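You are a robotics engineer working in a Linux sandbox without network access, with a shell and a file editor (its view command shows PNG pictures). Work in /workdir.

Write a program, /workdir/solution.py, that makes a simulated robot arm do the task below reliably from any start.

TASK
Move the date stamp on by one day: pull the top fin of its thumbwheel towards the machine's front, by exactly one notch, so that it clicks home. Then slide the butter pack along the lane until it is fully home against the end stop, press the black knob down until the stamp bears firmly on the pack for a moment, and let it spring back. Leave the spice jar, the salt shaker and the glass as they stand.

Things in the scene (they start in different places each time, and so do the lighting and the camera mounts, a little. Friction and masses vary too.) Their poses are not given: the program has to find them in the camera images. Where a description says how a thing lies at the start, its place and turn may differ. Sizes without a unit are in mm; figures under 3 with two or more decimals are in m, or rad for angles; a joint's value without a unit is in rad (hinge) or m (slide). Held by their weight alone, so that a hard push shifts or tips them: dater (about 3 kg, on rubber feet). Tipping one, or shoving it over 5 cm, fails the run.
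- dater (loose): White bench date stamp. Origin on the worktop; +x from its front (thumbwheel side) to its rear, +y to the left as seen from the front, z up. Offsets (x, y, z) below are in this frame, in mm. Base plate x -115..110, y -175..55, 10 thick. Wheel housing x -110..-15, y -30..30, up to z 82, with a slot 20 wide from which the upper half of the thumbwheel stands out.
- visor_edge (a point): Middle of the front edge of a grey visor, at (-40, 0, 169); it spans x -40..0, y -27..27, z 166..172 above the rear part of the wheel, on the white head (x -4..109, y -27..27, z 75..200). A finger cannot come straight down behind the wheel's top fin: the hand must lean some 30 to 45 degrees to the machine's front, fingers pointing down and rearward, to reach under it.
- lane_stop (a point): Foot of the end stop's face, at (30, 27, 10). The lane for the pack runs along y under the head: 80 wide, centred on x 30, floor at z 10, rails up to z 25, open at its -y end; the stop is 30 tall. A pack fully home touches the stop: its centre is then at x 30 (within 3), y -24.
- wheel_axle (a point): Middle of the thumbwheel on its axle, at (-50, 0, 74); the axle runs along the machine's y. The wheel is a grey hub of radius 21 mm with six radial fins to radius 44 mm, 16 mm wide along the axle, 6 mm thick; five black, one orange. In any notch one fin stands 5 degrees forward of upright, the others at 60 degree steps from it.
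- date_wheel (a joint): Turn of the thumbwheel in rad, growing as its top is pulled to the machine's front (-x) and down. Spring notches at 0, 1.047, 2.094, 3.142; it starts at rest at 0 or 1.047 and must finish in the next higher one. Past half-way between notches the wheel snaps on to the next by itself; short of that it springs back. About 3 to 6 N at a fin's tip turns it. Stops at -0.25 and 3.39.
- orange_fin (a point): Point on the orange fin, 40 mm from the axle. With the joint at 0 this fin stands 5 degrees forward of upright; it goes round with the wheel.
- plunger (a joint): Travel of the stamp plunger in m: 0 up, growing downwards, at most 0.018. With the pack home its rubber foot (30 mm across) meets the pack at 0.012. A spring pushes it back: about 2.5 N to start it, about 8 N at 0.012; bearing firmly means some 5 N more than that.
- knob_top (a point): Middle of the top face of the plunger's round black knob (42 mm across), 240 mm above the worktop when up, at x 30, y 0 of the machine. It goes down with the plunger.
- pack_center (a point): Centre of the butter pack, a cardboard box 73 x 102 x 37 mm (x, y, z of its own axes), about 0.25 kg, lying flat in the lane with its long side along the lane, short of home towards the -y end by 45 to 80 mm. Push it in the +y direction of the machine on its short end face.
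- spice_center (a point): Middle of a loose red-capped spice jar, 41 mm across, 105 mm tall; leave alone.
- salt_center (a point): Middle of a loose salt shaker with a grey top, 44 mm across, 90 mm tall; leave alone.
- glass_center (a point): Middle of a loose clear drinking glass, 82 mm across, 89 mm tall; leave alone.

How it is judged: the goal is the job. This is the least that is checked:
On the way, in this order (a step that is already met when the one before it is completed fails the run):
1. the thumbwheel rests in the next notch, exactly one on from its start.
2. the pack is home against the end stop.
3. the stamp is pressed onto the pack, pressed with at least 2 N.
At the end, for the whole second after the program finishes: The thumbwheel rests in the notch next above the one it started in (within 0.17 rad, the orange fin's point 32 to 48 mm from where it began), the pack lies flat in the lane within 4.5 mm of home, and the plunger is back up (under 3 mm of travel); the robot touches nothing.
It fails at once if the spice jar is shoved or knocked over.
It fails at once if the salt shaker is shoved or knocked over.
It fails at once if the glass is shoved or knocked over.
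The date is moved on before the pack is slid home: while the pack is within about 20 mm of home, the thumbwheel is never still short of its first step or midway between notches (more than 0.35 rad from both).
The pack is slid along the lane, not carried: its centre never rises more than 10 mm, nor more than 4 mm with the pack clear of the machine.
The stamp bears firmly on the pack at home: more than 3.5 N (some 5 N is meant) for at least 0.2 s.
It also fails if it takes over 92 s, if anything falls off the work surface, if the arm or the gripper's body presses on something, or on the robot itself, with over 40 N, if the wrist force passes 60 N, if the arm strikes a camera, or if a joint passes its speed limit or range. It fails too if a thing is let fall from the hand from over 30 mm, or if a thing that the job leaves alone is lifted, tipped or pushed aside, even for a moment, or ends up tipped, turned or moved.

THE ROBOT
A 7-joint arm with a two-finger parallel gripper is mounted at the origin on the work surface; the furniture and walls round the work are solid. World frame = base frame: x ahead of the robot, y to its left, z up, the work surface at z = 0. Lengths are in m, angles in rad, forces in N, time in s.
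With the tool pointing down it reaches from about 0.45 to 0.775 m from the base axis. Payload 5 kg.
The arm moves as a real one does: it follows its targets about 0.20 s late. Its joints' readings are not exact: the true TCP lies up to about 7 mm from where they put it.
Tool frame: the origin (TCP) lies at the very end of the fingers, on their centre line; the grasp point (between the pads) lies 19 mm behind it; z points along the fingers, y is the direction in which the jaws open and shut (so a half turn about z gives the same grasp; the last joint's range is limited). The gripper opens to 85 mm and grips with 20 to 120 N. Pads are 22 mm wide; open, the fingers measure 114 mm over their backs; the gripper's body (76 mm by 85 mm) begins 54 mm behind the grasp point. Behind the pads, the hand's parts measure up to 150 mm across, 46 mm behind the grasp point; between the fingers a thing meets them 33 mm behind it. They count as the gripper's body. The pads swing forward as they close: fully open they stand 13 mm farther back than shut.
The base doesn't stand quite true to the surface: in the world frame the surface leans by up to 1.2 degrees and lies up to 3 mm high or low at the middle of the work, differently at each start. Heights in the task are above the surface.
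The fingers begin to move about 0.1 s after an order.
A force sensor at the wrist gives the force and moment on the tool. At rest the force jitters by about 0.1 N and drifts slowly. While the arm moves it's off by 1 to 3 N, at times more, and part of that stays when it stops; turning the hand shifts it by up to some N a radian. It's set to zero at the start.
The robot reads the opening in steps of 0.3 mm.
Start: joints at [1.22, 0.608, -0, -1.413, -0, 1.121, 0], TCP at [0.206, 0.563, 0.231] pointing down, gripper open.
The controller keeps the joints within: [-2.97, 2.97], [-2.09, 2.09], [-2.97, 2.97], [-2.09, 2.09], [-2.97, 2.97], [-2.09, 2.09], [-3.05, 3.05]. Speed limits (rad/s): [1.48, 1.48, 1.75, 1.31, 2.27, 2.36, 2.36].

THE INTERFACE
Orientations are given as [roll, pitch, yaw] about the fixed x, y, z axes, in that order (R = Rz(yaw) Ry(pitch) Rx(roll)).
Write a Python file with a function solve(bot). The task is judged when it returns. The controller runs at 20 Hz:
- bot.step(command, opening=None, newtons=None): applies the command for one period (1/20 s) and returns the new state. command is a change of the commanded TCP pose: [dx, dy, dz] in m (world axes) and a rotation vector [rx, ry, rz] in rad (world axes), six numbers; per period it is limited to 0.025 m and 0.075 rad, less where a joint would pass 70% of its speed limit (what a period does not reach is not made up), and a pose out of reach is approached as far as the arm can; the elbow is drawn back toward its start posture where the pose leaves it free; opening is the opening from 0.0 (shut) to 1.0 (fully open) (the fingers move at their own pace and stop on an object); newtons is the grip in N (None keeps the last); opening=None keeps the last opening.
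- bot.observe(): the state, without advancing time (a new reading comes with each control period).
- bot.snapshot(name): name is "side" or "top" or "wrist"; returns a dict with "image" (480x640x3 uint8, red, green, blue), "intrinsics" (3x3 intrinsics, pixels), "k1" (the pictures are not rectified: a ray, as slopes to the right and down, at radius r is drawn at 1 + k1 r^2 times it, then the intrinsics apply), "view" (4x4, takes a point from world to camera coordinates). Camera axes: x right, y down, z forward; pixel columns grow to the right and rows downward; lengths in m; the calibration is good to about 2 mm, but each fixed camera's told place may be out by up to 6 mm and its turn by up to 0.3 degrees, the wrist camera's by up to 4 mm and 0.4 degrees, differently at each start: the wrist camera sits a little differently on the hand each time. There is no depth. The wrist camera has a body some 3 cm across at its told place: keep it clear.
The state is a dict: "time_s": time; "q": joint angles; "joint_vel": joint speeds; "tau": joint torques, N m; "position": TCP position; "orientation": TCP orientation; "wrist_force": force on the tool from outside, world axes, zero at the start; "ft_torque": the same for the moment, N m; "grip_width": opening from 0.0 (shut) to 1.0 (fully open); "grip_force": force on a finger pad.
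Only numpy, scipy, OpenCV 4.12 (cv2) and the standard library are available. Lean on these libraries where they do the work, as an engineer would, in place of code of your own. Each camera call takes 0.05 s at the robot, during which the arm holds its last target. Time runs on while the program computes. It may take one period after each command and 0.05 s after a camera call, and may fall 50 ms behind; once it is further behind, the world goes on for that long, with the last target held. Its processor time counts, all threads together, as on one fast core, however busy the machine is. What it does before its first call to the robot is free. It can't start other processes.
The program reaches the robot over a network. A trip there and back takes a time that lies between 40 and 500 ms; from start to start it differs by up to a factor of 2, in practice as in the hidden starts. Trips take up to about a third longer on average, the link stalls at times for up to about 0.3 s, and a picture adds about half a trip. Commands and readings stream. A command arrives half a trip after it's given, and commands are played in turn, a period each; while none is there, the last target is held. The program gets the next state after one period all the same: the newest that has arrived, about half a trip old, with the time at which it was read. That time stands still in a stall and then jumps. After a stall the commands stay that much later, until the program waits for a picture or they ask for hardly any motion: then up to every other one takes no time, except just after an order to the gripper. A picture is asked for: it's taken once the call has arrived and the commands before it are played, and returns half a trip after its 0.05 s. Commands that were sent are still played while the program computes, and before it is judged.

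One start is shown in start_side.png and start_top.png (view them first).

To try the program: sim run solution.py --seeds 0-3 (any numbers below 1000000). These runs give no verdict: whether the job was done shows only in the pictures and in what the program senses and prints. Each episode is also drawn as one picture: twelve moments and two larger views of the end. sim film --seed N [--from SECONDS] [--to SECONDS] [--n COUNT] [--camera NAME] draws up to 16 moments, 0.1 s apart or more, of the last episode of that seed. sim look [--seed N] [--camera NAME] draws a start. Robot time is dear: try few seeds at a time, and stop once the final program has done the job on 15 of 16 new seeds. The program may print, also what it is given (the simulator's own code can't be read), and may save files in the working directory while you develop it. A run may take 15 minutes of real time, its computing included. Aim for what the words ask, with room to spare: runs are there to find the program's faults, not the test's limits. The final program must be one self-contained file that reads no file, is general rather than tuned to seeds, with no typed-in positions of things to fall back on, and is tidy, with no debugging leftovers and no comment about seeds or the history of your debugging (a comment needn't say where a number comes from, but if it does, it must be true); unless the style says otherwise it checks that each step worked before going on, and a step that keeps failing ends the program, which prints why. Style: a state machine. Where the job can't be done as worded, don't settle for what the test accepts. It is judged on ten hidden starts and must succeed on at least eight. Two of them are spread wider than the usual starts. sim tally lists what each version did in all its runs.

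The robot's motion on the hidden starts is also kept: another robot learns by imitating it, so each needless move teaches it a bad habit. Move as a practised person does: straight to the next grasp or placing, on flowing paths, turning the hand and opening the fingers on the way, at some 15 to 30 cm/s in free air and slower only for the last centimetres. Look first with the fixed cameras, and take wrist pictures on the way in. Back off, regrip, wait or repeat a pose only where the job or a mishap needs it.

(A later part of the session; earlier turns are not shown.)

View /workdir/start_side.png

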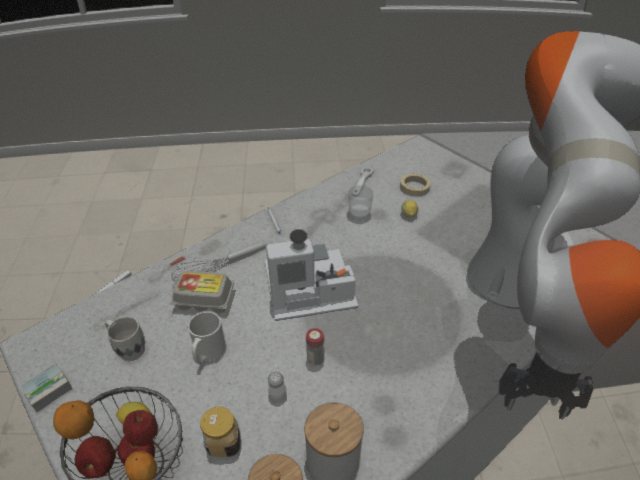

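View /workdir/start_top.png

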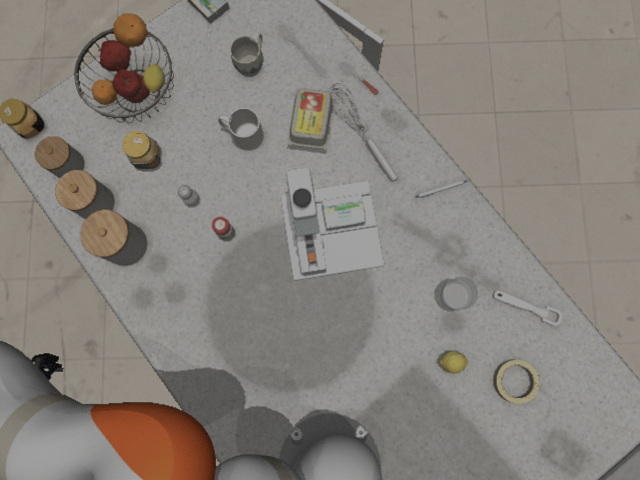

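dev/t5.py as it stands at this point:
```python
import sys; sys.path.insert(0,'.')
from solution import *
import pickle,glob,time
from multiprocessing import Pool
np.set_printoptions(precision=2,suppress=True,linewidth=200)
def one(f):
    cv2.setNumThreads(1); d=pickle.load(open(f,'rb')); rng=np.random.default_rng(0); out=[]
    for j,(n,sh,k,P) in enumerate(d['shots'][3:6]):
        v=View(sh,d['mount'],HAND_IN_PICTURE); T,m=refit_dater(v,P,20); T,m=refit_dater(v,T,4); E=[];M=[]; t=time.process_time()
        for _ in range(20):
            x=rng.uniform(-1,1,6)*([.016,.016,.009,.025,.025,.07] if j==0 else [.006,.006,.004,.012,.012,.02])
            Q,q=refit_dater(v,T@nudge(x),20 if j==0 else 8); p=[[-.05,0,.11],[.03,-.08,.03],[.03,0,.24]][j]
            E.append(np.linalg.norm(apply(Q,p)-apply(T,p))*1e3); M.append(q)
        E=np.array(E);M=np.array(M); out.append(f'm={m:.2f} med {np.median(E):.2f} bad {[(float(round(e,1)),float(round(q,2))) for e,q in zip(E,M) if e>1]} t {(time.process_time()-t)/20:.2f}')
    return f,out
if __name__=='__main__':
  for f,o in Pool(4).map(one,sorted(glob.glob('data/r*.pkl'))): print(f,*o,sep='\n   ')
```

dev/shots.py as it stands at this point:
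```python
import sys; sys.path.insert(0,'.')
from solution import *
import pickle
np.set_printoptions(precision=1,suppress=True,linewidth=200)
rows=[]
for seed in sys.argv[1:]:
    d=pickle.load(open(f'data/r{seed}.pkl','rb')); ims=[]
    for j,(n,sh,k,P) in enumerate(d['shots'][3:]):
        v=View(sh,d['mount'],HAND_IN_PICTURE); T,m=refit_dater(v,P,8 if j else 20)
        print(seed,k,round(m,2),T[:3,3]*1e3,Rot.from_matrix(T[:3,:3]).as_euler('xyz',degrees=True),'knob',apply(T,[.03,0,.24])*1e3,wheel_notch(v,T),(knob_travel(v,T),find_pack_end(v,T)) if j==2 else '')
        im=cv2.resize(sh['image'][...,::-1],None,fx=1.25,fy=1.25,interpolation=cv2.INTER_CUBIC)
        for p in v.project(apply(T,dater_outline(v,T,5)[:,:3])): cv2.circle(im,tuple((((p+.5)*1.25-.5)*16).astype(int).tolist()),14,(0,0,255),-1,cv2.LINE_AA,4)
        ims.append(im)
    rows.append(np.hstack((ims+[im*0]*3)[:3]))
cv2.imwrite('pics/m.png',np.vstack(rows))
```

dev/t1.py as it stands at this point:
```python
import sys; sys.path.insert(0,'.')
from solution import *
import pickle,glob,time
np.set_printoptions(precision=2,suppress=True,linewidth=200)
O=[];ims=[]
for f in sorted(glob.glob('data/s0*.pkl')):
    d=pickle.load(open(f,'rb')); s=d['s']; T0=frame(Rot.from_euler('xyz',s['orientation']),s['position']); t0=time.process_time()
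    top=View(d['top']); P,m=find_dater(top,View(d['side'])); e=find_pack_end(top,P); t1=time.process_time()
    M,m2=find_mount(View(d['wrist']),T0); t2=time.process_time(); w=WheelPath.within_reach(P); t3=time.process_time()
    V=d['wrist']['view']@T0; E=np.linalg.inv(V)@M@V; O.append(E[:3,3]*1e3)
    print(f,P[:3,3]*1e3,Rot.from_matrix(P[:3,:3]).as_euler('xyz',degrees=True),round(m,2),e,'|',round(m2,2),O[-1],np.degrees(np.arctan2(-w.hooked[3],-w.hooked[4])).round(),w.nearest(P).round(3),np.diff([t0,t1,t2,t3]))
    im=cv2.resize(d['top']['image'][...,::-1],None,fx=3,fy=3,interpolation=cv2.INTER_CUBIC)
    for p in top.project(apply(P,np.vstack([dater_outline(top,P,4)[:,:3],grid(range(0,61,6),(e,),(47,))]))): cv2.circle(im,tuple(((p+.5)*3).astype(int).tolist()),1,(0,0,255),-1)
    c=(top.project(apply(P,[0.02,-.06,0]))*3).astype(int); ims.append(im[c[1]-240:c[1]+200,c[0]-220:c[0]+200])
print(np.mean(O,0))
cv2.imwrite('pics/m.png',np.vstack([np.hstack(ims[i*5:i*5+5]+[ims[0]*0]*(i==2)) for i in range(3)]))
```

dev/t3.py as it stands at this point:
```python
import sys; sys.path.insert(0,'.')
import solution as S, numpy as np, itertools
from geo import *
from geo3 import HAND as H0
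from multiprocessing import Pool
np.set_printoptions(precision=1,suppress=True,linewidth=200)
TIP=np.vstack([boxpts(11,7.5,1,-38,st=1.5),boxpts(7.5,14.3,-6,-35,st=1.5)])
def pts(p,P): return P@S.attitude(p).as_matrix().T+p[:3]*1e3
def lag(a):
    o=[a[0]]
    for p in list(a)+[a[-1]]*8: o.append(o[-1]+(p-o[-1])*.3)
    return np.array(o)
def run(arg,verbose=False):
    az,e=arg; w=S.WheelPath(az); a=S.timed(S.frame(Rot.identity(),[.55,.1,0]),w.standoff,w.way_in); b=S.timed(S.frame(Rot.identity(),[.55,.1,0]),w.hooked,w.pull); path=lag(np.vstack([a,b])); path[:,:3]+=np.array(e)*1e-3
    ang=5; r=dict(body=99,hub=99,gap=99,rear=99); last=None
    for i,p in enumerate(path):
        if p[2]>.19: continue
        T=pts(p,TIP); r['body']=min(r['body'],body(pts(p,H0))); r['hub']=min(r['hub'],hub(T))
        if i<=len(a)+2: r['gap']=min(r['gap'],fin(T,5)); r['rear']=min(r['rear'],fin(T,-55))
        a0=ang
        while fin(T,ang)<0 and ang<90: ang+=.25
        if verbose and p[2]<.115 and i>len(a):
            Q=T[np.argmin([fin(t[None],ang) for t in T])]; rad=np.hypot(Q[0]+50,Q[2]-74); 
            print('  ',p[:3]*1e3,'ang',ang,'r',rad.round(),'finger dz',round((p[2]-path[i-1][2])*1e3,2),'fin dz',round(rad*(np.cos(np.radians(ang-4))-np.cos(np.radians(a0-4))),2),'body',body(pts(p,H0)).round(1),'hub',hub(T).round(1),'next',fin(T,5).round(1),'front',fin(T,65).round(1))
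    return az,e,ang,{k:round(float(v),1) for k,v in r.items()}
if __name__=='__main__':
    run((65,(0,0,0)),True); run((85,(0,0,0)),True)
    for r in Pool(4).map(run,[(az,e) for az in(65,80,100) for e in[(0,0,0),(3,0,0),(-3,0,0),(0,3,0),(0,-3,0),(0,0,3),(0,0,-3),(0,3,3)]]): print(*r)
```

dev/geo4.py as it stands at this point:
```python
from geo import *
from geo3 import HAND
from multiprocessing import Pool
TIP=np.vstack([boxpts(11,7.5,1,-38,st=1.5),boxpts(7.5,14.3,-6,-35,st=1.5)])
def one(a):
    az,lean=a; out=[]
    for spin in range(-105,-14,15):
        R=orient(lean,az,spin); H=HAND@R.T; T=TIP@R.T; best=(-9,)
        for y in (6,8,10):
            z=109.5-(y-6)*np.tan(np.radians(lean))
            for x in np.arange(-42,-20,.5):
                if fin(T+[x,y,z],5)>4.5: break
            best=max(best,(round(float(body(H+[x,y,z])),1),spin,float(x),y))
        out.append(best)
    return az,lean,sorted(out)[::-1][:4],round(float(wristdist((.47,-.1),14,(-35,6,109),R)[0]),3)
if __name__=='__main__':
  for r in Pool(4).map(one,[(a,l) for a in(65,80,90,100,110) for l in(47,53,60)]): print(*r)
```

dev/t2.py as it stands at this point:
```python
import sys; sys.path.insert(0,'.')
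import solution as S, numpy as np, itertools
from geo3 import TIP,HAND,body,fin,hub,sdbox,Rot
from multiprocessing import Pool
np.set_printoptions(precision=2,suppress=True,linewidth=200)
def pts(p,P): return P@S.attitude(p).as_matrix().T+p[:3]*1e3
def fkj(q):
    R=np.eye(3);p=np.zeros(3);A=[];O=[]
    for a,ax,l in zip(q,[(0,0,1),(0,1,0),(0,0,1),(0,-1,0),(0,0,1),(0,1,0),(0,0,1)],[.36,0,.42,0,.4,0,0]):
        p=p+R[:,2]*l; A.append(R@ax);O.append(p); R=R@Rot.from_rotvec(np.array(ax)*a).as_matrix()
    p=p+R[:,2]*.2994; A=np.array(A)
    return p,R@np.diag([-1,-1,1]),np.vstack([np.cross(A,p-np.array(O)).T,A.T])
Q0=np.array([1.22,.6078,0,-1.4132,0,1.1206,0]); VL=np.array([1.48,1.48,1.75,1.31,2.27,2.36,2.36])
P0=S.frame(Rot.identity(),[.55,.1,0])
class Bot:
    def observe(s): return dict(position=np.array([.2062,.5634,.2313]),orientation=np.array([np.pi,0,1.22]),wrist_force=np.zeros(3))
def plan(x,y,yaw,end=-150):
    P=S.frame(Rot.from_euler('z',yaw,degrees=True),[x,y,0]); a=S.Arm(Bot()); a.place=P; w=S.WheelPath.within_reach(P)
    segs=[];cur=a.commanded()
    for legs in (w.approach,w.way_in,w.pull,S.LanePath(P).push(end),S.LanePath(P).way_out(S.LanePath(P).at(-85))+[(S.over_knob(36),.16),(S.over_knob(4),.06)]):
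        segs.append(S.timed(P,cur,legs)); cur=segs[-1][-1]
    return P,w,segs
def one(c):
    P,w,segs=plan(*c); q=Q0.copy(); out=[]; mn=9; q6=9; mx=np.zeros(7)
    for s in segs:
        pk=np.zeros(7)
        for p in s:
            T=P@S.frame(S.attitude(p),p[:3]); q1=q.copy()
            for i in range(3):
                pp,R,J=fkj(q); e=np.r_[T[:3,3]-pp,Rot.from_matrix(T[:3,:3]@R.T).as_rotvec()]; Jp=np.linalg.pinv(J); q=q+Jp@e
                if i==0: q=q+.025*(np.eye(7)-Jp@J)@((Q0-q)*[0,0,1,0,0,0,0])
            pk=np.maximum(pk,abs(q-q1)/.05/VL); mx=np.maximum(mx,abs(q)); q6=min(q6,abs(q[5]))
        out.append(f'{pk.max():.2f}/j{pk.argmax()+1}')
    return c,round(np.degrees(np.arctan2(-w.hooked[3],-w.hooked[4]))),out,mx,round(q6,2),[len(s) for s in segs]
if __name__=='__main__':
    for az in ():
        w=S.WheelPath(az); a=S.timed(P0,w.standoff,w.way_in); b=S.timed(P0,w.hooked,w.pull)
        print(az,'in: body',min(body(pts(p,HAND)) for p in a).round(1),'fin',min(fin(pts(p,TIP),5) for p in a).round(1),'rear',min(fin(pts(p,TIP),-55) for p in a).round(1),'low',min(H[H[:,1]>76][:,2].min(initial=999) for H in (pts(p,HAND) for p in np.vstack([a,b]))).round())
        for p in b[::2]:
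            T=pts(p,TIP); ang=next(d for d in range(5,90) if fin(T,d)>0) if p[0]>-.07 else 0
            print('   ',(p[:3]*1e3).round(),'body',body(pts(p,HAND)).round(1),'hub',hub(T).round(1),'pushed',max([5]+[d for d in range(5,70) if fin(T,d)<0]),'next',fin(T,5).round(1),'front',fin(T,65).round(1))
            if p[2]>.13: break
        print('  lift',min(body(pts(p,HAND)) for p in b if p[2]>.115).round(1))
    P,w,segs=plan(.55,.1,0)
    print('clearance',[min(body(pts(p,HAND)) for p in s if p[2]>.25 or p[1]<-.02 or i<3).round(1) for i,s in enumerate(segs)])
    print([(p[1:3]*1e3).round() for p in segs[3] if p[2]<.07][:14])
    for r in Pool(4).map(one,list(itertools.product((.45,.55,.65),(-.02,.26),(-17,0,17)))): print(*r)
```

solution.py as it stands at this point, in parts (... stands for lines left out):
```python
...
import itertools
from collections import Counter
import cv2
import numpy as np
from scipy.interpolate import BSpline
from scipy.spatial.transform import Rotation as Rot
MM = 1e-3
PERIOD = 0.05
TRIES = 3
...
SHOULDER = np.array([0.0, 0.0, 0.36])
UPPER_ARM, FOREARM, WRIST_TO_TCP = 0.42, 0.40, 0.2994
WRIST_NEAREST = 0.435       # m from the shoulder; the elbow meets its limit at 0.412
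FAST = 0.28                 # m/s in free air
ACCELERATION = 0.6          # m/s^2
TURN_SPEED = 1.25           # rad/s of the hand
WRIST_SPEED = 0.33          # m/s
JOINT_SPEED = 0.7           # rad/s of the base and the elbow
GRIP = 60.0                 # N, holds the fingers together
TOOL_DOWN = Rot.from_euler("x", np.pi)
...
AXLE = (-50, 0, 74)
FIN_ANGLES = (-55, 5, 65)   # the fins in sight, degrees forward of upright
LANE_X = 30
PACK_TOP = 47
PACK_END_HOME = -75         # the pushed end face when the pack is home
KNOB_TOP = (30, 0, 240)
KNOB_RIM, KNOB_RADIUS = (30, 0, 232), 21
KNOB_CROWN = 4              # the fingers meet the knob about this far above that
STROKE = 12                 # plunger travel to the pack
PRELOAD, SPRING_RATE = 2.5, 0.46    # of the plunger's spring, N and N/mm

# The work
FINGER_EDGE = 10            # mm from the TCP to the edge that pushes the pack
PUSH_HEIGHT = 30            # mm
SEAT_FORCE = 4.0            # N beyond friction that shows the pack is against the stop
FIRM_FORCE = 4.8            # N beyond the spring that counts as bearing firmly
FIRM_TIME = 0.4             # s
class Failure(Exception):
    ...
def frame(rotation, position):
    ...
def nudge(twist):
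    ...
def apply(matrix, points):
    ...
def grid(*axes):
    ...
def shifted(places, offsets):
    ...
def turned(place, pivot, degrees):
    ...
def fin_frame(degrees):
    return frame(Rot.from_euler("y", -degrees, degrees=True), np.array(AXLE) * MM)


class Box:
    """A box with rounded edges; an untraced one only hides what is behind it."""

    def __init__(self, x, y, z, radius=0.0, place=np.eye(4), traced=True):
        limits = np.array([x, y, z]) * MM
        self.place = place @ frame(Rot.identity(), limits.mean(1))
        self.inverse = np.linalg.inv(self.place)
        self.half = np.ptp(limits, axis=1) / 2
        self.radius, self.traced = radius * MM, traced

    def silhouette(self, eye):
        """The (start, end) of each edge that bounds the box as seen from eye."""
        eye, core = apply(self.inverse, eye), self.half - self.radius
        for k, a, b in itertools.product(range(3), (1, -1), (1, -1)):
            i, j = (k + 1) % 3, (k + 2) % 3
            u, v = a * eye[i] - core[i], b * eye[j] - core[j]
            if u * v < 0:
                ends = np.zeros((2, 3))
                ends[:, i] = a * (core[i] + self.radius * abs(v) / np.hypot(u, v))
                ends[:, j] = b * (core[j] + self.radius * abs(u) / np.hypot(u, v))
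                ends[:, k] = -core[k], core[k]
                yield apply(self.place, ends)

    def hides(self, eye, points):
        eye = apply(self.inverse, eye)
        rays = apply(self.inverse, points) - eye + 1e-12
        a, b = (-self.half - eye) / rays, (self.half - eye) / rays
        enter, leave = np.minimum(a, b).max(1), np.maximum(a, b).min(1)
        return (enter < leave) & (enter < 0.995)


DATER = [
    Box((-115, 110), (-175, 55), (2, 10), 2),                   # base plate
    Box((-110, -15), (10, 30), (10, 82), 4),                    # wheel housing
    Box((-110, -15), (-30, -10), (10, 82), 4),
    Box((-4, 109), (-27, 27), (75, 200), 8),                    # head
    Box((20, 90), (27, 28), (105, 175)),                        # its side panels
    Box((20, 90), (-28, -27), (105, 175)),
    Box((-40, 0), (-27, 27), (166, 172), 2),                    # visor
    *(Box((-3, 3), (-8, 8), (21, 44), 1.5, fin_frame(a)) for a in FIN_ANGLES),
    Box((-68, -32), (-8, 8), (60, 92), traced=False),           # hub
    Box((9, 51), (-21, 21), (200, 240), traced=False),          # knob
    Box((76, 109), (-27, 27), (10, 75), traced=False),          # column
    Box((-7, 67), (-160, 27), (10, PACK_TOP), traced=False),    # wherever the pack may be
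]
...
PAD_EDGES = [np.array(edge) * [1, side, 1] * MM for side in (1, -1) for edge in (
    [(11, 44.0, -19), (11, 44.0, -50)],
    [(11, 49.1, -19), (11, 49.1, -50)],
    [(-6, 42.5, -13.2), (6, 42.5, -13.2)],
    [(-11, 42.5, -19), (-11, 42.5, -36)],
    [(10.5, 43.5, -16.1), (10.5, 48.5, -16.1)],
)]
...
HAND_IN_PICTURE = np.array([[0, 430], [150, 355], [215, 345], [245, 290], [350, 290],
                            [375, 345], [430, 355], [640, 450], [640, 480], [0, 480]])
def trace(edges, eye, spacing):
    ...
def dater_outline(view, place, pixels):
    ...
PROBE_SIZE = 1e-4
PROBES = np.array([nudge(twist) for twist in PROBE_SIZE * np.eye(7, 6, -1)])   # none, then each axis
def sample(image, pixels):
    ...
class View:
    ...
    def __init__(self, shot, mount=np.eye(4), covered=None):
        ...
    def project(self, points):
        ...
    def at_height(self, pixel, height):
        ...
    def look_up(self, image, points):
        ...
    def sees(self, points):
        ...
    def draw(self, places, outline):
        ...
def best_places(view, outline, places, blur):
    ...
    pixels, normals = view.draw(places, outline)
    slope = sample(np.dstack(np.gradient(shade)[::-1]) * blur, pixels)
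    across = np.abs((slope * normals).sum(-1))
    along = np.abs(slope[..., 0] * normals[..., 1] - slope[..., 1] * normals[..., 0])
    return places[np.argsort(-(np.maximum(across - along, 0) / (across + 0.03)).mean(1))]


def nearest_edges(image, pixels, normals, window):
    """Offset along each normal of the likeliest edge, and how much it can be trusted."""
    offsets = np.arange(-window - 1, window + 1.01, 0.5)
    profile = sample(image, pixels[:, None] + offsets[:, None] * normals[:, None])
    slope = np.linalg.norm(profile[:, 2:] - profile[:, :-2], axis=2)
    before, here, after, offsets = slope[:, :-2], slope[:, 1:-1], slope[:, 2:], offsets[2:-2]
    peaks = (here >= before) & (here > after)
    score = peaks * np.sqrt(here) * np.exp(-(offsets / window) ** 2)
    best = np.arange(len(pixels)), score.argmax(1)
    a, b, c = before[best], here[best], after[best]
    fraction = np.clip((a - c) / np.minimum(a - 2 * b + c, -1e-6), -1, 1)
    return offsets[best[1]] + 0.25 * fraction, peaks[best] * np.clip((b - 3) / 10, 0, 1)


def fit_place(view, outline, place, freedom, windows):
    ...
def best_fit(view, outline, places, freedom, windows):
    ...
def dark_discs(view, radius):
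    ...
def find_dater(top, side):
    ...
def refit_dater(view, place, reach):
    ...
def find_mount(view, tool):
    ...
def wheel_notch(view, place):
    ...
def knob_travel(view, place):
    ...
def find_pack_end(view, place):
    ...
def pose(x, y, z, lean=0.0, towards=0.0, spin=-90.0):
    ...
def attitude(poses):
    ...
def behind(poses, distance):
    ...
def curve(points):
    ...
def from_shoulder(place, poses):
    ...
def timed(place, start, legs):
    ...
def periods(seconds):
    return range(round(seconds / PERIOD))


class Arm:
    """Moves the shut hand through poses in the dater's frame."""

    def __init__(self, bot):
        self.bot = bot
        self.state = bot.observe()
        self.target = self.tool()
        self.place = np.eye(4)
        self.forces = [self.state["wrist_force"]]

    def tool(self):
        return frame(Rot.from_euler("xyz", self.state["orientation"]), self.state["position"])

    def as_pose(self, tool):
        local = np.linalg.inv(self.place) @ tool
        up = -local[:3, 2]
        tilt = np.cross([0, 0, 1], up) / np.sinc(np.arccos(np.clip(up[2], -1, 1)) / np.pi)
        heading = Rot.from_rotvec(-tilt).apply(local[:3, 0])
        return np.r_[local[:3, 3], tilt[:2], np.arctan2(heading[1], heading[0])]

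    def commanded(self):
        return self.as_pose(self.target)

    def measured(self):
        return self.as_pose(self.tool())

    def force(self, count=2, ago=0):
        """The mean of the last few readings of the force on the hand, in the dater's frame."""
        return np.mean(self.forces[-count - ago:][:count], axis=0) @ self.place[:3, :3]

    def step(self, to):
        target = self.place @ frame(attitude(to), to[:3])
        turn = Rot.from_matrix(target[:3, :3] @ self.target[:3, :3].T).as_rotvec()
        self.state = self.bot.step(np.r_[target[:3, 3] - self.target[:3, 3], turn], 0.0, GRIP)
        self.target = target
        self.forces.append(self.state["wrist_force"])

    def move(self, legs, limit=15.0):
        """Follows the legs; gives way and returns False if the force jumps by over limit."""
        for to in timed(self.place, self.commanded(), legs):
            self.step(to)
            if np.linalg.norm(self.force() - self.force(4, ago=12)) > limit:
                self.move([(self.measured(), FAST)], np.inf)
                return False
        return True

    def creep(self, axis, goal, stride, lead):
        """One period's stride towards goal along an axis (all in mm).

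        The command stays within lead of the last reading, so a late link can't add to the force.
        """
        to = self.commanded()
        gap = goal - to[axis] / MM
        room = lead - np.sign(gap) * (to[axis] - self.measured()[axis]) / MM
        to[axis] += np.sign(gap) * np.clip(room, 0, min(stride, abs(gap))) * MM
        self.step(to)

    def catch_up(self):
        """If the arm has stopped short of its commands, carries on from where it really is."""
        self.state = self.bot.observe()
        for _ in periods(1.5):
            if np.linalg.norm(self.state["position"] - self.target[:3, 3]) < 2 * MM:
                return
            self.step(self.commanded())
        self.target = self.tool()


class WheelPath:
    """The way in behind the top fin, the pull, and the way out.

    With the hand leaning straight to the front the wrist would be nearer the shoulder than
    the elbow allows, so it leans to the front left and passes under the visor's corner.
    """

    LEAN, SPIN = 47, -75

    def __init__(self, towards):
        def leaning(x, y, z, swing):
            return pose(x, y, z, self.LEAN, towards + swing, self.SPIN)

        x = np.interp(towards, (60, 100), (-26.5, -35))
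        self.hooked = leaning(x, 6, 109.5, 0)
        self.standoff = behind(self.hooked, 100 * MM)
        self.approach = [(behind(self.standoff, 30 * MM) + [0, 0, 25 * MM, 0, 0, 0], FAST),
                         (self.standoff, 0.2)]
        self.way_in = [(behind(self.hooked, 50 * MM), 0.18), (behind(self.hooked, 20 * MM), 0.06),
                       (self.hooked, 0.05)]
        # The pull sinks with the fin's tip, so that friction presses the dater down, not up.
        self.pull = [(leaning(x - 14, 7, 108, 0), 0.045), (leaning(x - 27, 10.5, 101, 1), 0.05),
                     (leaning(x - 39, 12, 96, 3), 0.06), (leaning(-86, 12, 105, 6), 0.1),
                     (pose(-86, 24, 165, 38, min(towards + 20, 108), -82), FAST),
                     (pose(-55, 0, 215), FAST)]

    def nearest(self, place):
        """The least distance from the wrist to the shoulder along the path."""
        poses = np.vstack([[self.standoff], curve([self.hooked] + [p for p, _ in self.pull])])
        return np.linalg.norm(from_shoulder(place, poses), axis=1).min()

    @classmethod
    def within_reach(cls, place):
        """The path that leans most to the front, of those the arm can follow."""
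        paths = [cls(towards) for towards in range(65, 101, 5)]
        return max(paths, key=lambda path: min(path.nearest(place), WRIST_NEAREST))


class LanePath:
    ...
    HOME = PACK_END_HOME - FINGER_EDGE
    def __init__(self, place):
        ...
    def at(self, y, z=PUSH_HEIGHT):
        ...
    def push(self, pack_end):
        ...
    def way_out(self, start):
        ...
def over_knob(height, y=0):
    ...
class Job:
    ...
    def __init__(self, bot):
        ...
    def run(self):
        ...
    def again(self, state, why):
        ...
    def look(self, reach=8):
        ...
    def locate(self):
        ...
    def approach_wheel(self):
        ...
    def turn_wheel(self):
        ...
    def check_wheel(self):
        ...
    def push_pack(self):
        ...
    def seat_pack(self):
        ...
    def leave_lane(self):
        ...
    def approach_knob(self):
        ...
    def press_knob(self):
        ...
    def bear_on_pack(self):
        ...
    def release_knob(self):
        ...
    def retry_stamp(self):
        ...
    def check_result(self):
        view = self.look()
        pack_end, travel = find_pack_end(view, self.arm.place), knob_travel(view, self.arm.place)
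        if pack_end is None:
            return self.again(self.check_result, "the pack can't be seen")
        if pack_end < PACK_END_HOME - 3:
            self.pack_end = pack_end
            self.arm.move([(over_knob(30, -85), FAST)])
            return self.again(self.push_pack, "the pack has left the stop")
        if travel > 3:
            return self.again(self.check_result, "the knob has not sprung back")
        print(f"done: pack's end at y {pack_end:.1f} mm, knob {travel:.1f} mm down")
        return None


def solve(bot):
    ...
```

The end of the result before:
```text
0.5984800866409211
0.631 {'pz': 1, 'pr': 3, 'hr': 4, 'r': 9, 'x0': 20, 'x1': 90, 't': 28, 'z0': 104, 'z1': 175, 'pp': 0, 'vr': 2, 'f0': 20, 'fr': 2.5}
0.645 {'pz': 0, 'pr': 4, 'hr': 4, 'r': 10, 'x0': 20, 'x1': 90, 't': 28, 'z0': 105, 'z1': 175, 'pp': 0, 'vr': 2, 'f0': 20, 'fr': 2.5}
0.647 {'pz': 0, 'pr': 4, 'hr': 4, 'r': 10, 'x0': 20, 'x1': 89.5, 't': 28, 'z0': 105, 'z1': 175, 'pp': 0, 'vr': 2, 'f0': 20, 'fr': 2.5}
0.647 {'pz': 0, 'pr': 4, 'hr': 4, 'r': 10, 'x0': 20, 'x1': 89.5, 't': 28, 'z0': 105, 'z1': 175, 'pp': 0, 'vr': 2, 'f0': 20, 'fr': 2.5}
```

```bash
cd /workdir; python3 - <<'E'
s=open('solution.py').read()
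s=s.replace("(2, 10), 2),  ","(0, 10), 4),  ").replace("(75, 200), 8),   ","(75, 200), 10),  ").replace("(21, 44), 1.5,","(20, 44), 2.5,")
open('solution.py','w').write(s)
E
export OMP_NUM_THREADS=1 OPENBLAS_NUM_THREADS=1; python3 dev/t5.py; python3 dev/shots.py 0 4 5 6; python3 dev/t1.py | cut -c1-110
```

```text
data/r0.pkl
   m=0.83 med 0.01 bad [] t 0.11
   m=0.74 med 0.02 bad [] t 0.06
   m=0.78 med 0.03 bad [] t 0.06
data/r4.pkl
   m=0.87 med 0.02 bad [] t 0.11
   m=0.76 med 0.01 bad [] t 0.06
   m=0.75 med 0.05 bad [(1.2, 0.71), (2.4, 0.74)] t 0.06
data/r5.pkl
   m=0.78 med 0.02 bad [] t 0.11
   m=0.79 med 0.01 bad [] t 0.06
   m=0.72 med 0.03 bad [] t 0.06
data/r6.pkl
   m=0.87 med 0.01 bad [] t 0.11
   m=0.76 med 0.01 bad [] t 0.06
   m=0.78 med 0.03 bad [(1.9, 0.77), (1.9, 0.76), (1.9, 0.77), (1.9, 0.77), (1.9, 0.77), (1.9, 0.77)] t 0.06
0 57 0.84 [568.7 140.2   8.6] [  1.1  -0.8 -11.5] knob [593.9 130.5 249. ] 1 
0 127 0.74 [564.1 138.    5.2] [  0.5  -0.3 -11.6] knob [591.7 130.1 245.3] 2 
0 311 0.78 [564.3 137.9   6.8] [  0.4  -0.6 -11.6] knob [591.1 130.6 247. ] 2 (np.float64(2.0), np.float64(-72.5))
4 57 0.87 [609.5  49.8   6. ] [  0.2  -0.1 -10. ] knob [638.4  43.9 246. ] 1 
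4 128 0.76 [606.1  47.8   3.2] [ -0.2   0.3 -10. ] knob [636.8  43.2 243.1] 2 
4 322 0.75 [605.   48.4   3. ] [ 0.1  0.4 -9.9] knob [636.1  42.7 242.8] 2 (np.float64(-4.0), np.float64(-73.5))
5 56 0.78 [484.9  86.2   3.9] [ 1.3 -1.  -5.5] knob [510.   78.2 244.3] 0 
5 132 0.8 [483.5  84.8   0.5] [ 1.1 -0.1 -5.9] knob [512.3  77.3 240.5] 1 
5 358 0.71 [483.   84.7   1. ] [ 0.9  0.1 -6. ] knob [512.9  77.9 240.9] 1 (np.float64(0.5), np.float64(-73.5))
6 55 0.87 [547.4   9.9   5.1] [ 0.6 -0.  -3.4] knob [577.1   5.5 245.1] 1 
6 125 0.76 [544.1   7.6   2.8] [ 0.1  0.4 -3.5] knob [575.6   5.  242.6] 2 
6 324 0.78 [543.2   7.9   2.7] [ 0.   0.5 -3.5] knob [575.    5.9 242.4] 2 (np.float64(0.5), np.float64(-73.5))
data/s000.pkl [569.77 141.97  -0.46] [  0.31  -0.04 -11.28] 0.88 -134.5 | 0.95 [-1.9   2.06 -2.12] 65.0 0.558 
data/s001.pkl [501.33 224.85  -0.3 ] [ 0.14 -0.04 10.87] 0.71 -125.5 | 0.97 [-1.36 -1.87 -1.5 ] 65.0 0.515 [0.
data/s002.pkl [602.56 113.71  -0.29] [ 0.51 -0.21 -9.35] 0.8 -148.5 | 0.99 [-2.68  1.35 -0.26] 65.0 0.579 [0.1
data/s003.pkl [555.72  79.58  -0.3 ] [-0.07 -0.06  3.22] 0.77 -138.5 | 0.97 [ 0.48  0.94 -2.47] 65.0 0.488 [0.
data/s004.pkl [600.65  53.2   -0.01] [-0.16  0.1  -8.64] 0.74 -126.5 | 0.96 [0.95 0.86 2.29] 65.0 0.566 [0.1  
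data/s005.pkl [480.82  85.3   -0.04] [ 0.23 -0.09 -5.17] 0.78 -137.5 | 0.95 [3.01 1.79 0.81] 65.0 0.461 [0.1  
data/s006.pkl [545.71  10.83  -0.06] [-0.13  0.06 -1.94] 0.8 -131.5 | 0.98 [ 0.1   2.03 -3.81] 65.0 0.466 [0.1
data/s007.pkl [586.39 199.38  -0.54] [ 0.26 -0.16 -5.8 ] 0.83 -155.5 | 0.98 [ 0.07 -0.29 -1.84] 65.0 0.588 [0.
data/s008.pkl [499.7   82.38  -0.26] [-0.25  0.06  6.78] 0.92 -139.5 | 0.97 [-0.7  -0.54 -1.67] 70.0 0.449 [0.
data/s009.pkl [582.66  55.63  -0.19] [-0.13 -0.01  4.75] 0.79 -121.5 | 0.98 [ 0.22  2.4  -1.8 ] 65.0 0.49 [0.1
data/s010.pkl [569.73  58.87  -0.25] [ 0.33 -0.04 -8.38] 0.69 -127.5 | 0.98 [-2.09 -1.69  1.16] 65.0 0.54 [0.1
data/s011.pkl [494.3  121.73  -0.47] [  0.19  -0.15 -10.26] 0.82 -151.5 | 0.99 [-2.9   1.92  0.56] 65.0 0.483 
data/s012.pkl [610.23 197.11  -0.35] [ 0.22  0.   -7.32] 0.84 -131.5 | 0.97 [ 1.54  0.55 -3.42] 65.0 0.611 [0.
data/s013.pkl [622.14 147.66  -0.38] [ 0.14  0.07 -5.8 ] 0.83 -132.5 | 0.99 [ 0.12  2.8  -2.43] 65.0 0.608 [0.
[-0.37  0.88 -1.18]
```

```bash
cd /workdir; python3 - <<'E'
s=open('solution.py').read()
i=s.index('    LEAN, SPIN = 47'); j=s.index('    def nearest')
s=s[:i]+'''    def __init__(self, towards):
        lean = np.interp(towards, (70, 110), (47, 58))
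        spin = np.interp(towards, (70, 110), (-75, -50))
        start = np.interp(towards, (60, 110), (-27, -36))

        def leaning(x, y, z, swing):
            return pose(x, y, z, lean, towards + swing, spin)

        self.hooked = leaning(start, 7.5, 108, 0)
        self.standoff = behind(self.hooked, 100 * MM)
        self.approach = [(behind(self.standoff, 30 * MM) + [0, 0, 25 * MM, 0, 0, 0], FAST),
                         (self.standoff, 0.2)]
        self.way_in = [(behind(self.hooked, 50 * MM), 0.18), (behind(self.hooked, 20 * MM), 0.06),
                       (self.hooked, 0.05)]
        # The pull sinks with the fin's tip, so that friction presses the dater down, not up.
        self.pull = [(leaning(start - 14, 7.5, 107, 0), 0.045),
                     (leaning(start - 27, 10.5, 100.5, 1), 0.05),
                     (leaning(start - 39, 12, 96, 3), 0.06),
                     (leaning(-86, 12, 105, 6), 0.1),
                     (pose(-84, 26, 165, lean - 9, min(towards + 20, 115), spin - 7), FAST),
                     (pose(-55, 0, 215), FAST)]

'''+s[j:]
s=s.replace("range(65, 101, 5)","range(65, 111, 5)").replace("KNOB_CROWN = 4 ","KNOB_CROWN = 3 ").replace("if travel > 3:","if travel > STROKE / 2:")
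open('solution.py','w').write(s)
t=open('dev/t3.py').read().replace("run((65,(0,0,0)),True); run((85,(0,0,0)),True)","pass").replace("(65,80,100)","(65,80,90,100,110)").replace("(3,0,0),(-3,0,0),(0,3,0),(0,-3,0),(0,0,3),(0,0,-3),(0,3,3)","(2,0,0),(0,-2,2),(0,-2,-2),(0,3,3),(0,4,0)")
t=t.replace("r['body']=min(","H=pts(p,H0); r['low']=min(r.get('low',999),H[H[:,1]>76][:,2].min(initial=999)); r['body']=min(")
open('dev/t3.py','w').write(t)
t=open('dev/t2.py').read().replace("(.45,.55,.65),(-.02,.26),(-17,0,17)","(.45,.48,.53),(-.12,-.06),(0,8,16)").replace("out,mx,","w.nearest(P).round(3),out,mx,"); open('dev/t2.py','w').write(t)
E
export OMP_NUM_THREADS=1 OPENBLAS_NUM_THREADS=1; python3 dev/t3.py; python3 dev/t2.py | tail -18
```

```text
65 (0, 0, 0) 52.0 {'body': 7.0, 'hub': 4.0, 'gap': 5.0, 'rear': 10.1, 'low': 126.8}
65 (2, 0, 0) 50.25 {'body': 6.8, 'hub': 3.7, 'gap': 6.9, 'rear': 9.2, 'low': 126.8}
65 (0, -2, 2) 52.5 {'body': 4.2, 'hub': 4.0, 'gap': 4.6, 'rear': 10.2, 'low': 129.3}
65 (0, -2, -2) 57.25 {'body': 6.3, 'hub': 1.2, 'gap': 4.1, 'rear': 7.6, 'low': 125.3}
65 (0, 3, 3) 44.0 {'body': 6.9, 'hub': 8.2, 'gap': 6.3, 'rear': 13.9, 'low': 128.9}
65 (0, 4, 0) 46.75 {'body': 8.3, 'hub': 6.8, 'gap': 6.2, 'rear': 12.5, 'low': 125.4}
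80 (0, 0, 0) 50.5 {'body': 7.1, 'hub': 5.0, 'gap': 4.7, 'rear': 9.8, 'low': 118.4}
80 (2, 0, 0) 48.75 {'body': 6.4, 'hub': 4.8, 'gap': 6.4, 'rear': 8.9, 'low': 118.4}
80 (0, -2, 2) 51.5 {'body': 6.5, 'hub': 4.8, 'gap': 3.8, 'rear': 9.9, 'low': 120.4}
80 (0, -2, -2) 55.75 {'body': 5.1, 'hub': 2.2, 'gap': 3.5, 'rear': 7.3, 'low': 116.4}
80 (0, 3, 3) 42.25 {'body': 8.6, 'hub': 9.2, 'gap': 6.6, 'rear': 13.6, 'low': 121.4}
80 (0, 4, 0) 42.0 {'body': 7.1, 'hub': 8.1, 'gap': 6.8, 'rear': 12.2, 'low': 118.4}
90 (0, 0, 0) 49.0 {'body': 6.1, 'hub': 4.2, 'gap': 5.1, 'rear': 10.0, 'low': 108.6}
90 (2, 0, 0) 47.25 {'body': 5.3, 'hub': 3.9, 'gap': 6.6, 'rear': 9.0, 'low': 108.6}
90 (0, -2, 2) 49.75 {'body': 6.2, 'hub': 4.0, 'gap': 3.9, 'rear': 10.4, 'low': 110.6}
90 (0, -2, -2) 54.25 {'body': 4.1, 'hub': 1.4, 'gap': 3.6, 'rear': 7.5, 'low': 106.6}
90 (0, 3, 3) 38.0 {'body': 8.2, 'hub': 8.4, 'gap': 7.7, 'rear': 13.6, 'low': 111.5}
90 (0, 4, 0) 39.75 {'body': 6.1, 'hub': 7.1, 'gap': 7.9, 'rear': 12.0, 'low': 107.5}
100 (0, 0, 0) 47.25 {'body': 5.8, 'hub': 3.2, 'gap': 5.1, 'rear': 9.9, 'low': 100.5}
100 (2, 0, 0) 45.25 {'body': 4.6, 'hub': 2.9, 'gap': 6.4, 'rear': 9.1, 'low': 100.5}
100 (0, -2, 2) 48.25 {'body': 4.8, 'hub': 3.6, 'gap': 3.7, 'rear': 10.3, 'low': 102.5}
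100 (0, -2, -2) 52.5 {'body': 3.8, 'hub': 0.5, 'gap': 3.4, 'rear': 7.2, 'low': 98.5}
100 (0, 3, 3) 36.0 {'body': 7.6, 'hub': 7.4, 'gap': 7.6, 'rear': 13.3, 'low': 103.1}
100 (0, 4, 0) 39.0 {'body': 5.8, 'hub': 5.8, 'gap': 8.2, 'rear': 11.2, 'low': 99.6}
110 (0, 0, 0) 46.25 {'body': 3.8, 'hub': 2.2, 'gap': 4.3, 'rear': 7.6, 'low': 94.0}
110 (2, 0, 0) 44.25 {'body': 3.8, 'hub': 1.7, 'gap': 5.5, 'rear': 6.9, 'low': 94.0}
110 (0, -2, 2) 46.75 {'body': 1.4, 'hub': 3.5, 'gap': 2.8, 'rear': 7.7, 'low': 96.0}
110 (0, -2, -2) 51.5 {'body': 2.8, 'hub': -0.1, 'gap': 2.7, 'rear': 5.0, 'low': 92.0}
110 (0, 3, 3) 37.5 {'body': 4.9, 'hub': 5.9, 'gap': 6.9, 'rear': 11.5, 'low': 96.9}
110 (0, 4, 0) 38.5 {'body': 6.6, 'hub': 3.6, 'gap': 7.6, 'rear': 9.5, 'low': 93.9}
(0.45, -0.12, 0) 95 0.438 ['0.30/j7', '0.17/j1', '0.52/j1', '0.53/j4', '0.38/j2'] [1.22 0.9  0.65 2.02 0.62 1.31 1.87] 0.85 [57, 22, 54, 59, 37]
(0.45, -0.12, 8) 110 0.428 ['0.23/j7', '0.17/j4', '0.53/j1', '0.53/j4', '0.38/j2'] [1.22 0.95 0.58 2.04 0.6  1.38 1.5 ] 0.86 [58, 22, 55, 60, 37]
(0.45, -0.12, 16) 110 0.407 ['0.24/j7', '0.17/j1', '0.57/j1', '0.53/j4', '0.38/j2'] [1.22 0.93 0.59 2.1  0.72 1.32 1.53] 0.82 [58, 22, 54, 61, 37]
(0.45, -0.06, 0) 95 0.428 ['0.34/j7', '0.17/j4', '0.48/j1', '0.50/j4', '0.39/j2'] [1.22 0.91 0.63 2.04 0.53 1.35 1.88] 0.83 [53, 22, 54, 59, 37]
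(0.45, -0.06, 8) 110 0.428 ['0.25/j7', '0.20/j4', '0.49/j1', '0.52/j4', '0.39/j2'] [1.22 0.96 0.56 2.04 0.52 1.43 1.52] 0.85 [54, 22, 55, 60, 37]
(0.45, -0.06, 16) 110 0.416 ['0.26/j7', '0.17/j4', '0.51/j1', '0.53/j4', '0.39/j2'] [1.22 0.93 0.56 2.08 0.62 1.37 1.52] 0.85 [54, 22, 55, 60, 37]
(0.48, -0.12, 0) 90 0.446 ['0.31/j7', '0.18/j1', '0.54/j1', '0.52/j4', '0.35/j2'] [1.22 0.92 0.67 1.99 0.66 1.27 1.96] 0.8 [58, 22, 54, 59, 37]
(0.48, -0.12, 8) 100 0.453 ['0.27/j7', '0.17/j1', '0.55/j1', '0.52/j4', '0.35/j2'] [1.22 0.94 0.63 1.97 0.69 1.3  1.72] 0.86 [58, 22, 54, 60, 37]
(0.48, -0.12, 16) 110 0.437 ['0.23/j7', '0.16/j1', '0.59/j1', '0.53/j4', '0.35/j2'] [1.22 0.97 0.59 2.02 0.71 1.33 1.48] 0.85 [59, 22, 54, 61, 37]
(0.48, -0.06, 0) 85 0.446 ['0.37/j7', '0.18/j1', '0.54/j1', '0.48/j4', '0.36/j2'] [1.22 0.88 0.68 1.99 0.61 1.27 2.09] 0.82 [54, 22, 53, 59, 37]
(0.48, -0.06, 8) 95 0.453 ['0.32/j7', '0.17/j1', '0.53/j1', '0.52/j4', '0.36/j2'] [1.22 0.91 0.63 1.97 0.64 1.3  1.86] 0.86 [54, 22, 54, 59, 37]
(0.48, -0.06, 16) 100 0.439 ['0.30/j7', '0.18/j1', '0.56/j1', '0.53/j4', '0.36/j2'] [1.22 0.93 0.62 2.01 0.72 1.29 1.76] 0.85 [54, 22, 54, 60, 37]
(0.53, -0.12, 0) 80 0.451 ['0.32/j7', '0.20/j1', '0.58/j1', '0.50/j4', '0.31/j2'] [1.22 0.97 0.72 1.98 0.72 1.22 2.13] 0.66 [60, 22, 53, 59, 37]
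(0.53, -0.12, 8) 85 0.437 ['0.31/j7', '0.21/j1', '0.59/j1', '0.52/j4', '0.32/j2'] [1.22 1.   0.71 2.02 0.82 1.23 2.05] 0.62 [60, 22, 53, 60, 37]
(0.53, -0.12, 16) 95 0.445 ['0.28/j7', '0.20/j1', '0.57/j1', '0.52/j4', '0.34/j4'] [1.22 1.03 0.67 2.   0.86 1.24 1.83] 0.68 [60, 22, 54, 61, 37]
(0.53, -0.06, 0) 75 0.45 ['0.38/j7', '0.20/j1', '0.58/j1', '0.45/j4', '0.32/j2'] [1.23 0.93 0.73 1.98 0.67 1.2  2.25] 0.67 [56, 22, 53, 59, 37]
(0.53, -0.06, 8) 85 0.456 ['0.34/j7', '0.19/j1', '0.57/j1', '0.52/j4', '0.32/j2'] [1.22 0.96 0.69 1.96 0.71 1.23 2.04] 0.73 [56, 22, 53, 59, 37]
(0.53, -0.06, 16) 90 0.442 ['0.32/j7', '0.20/j1', '0.57/j1', '0.52/j4', '0.32/j2'] [1.23 0.99 0.67 2.   0.81 1.22 1.95] 0.69 [56, 22, 54, 60, 37]
```

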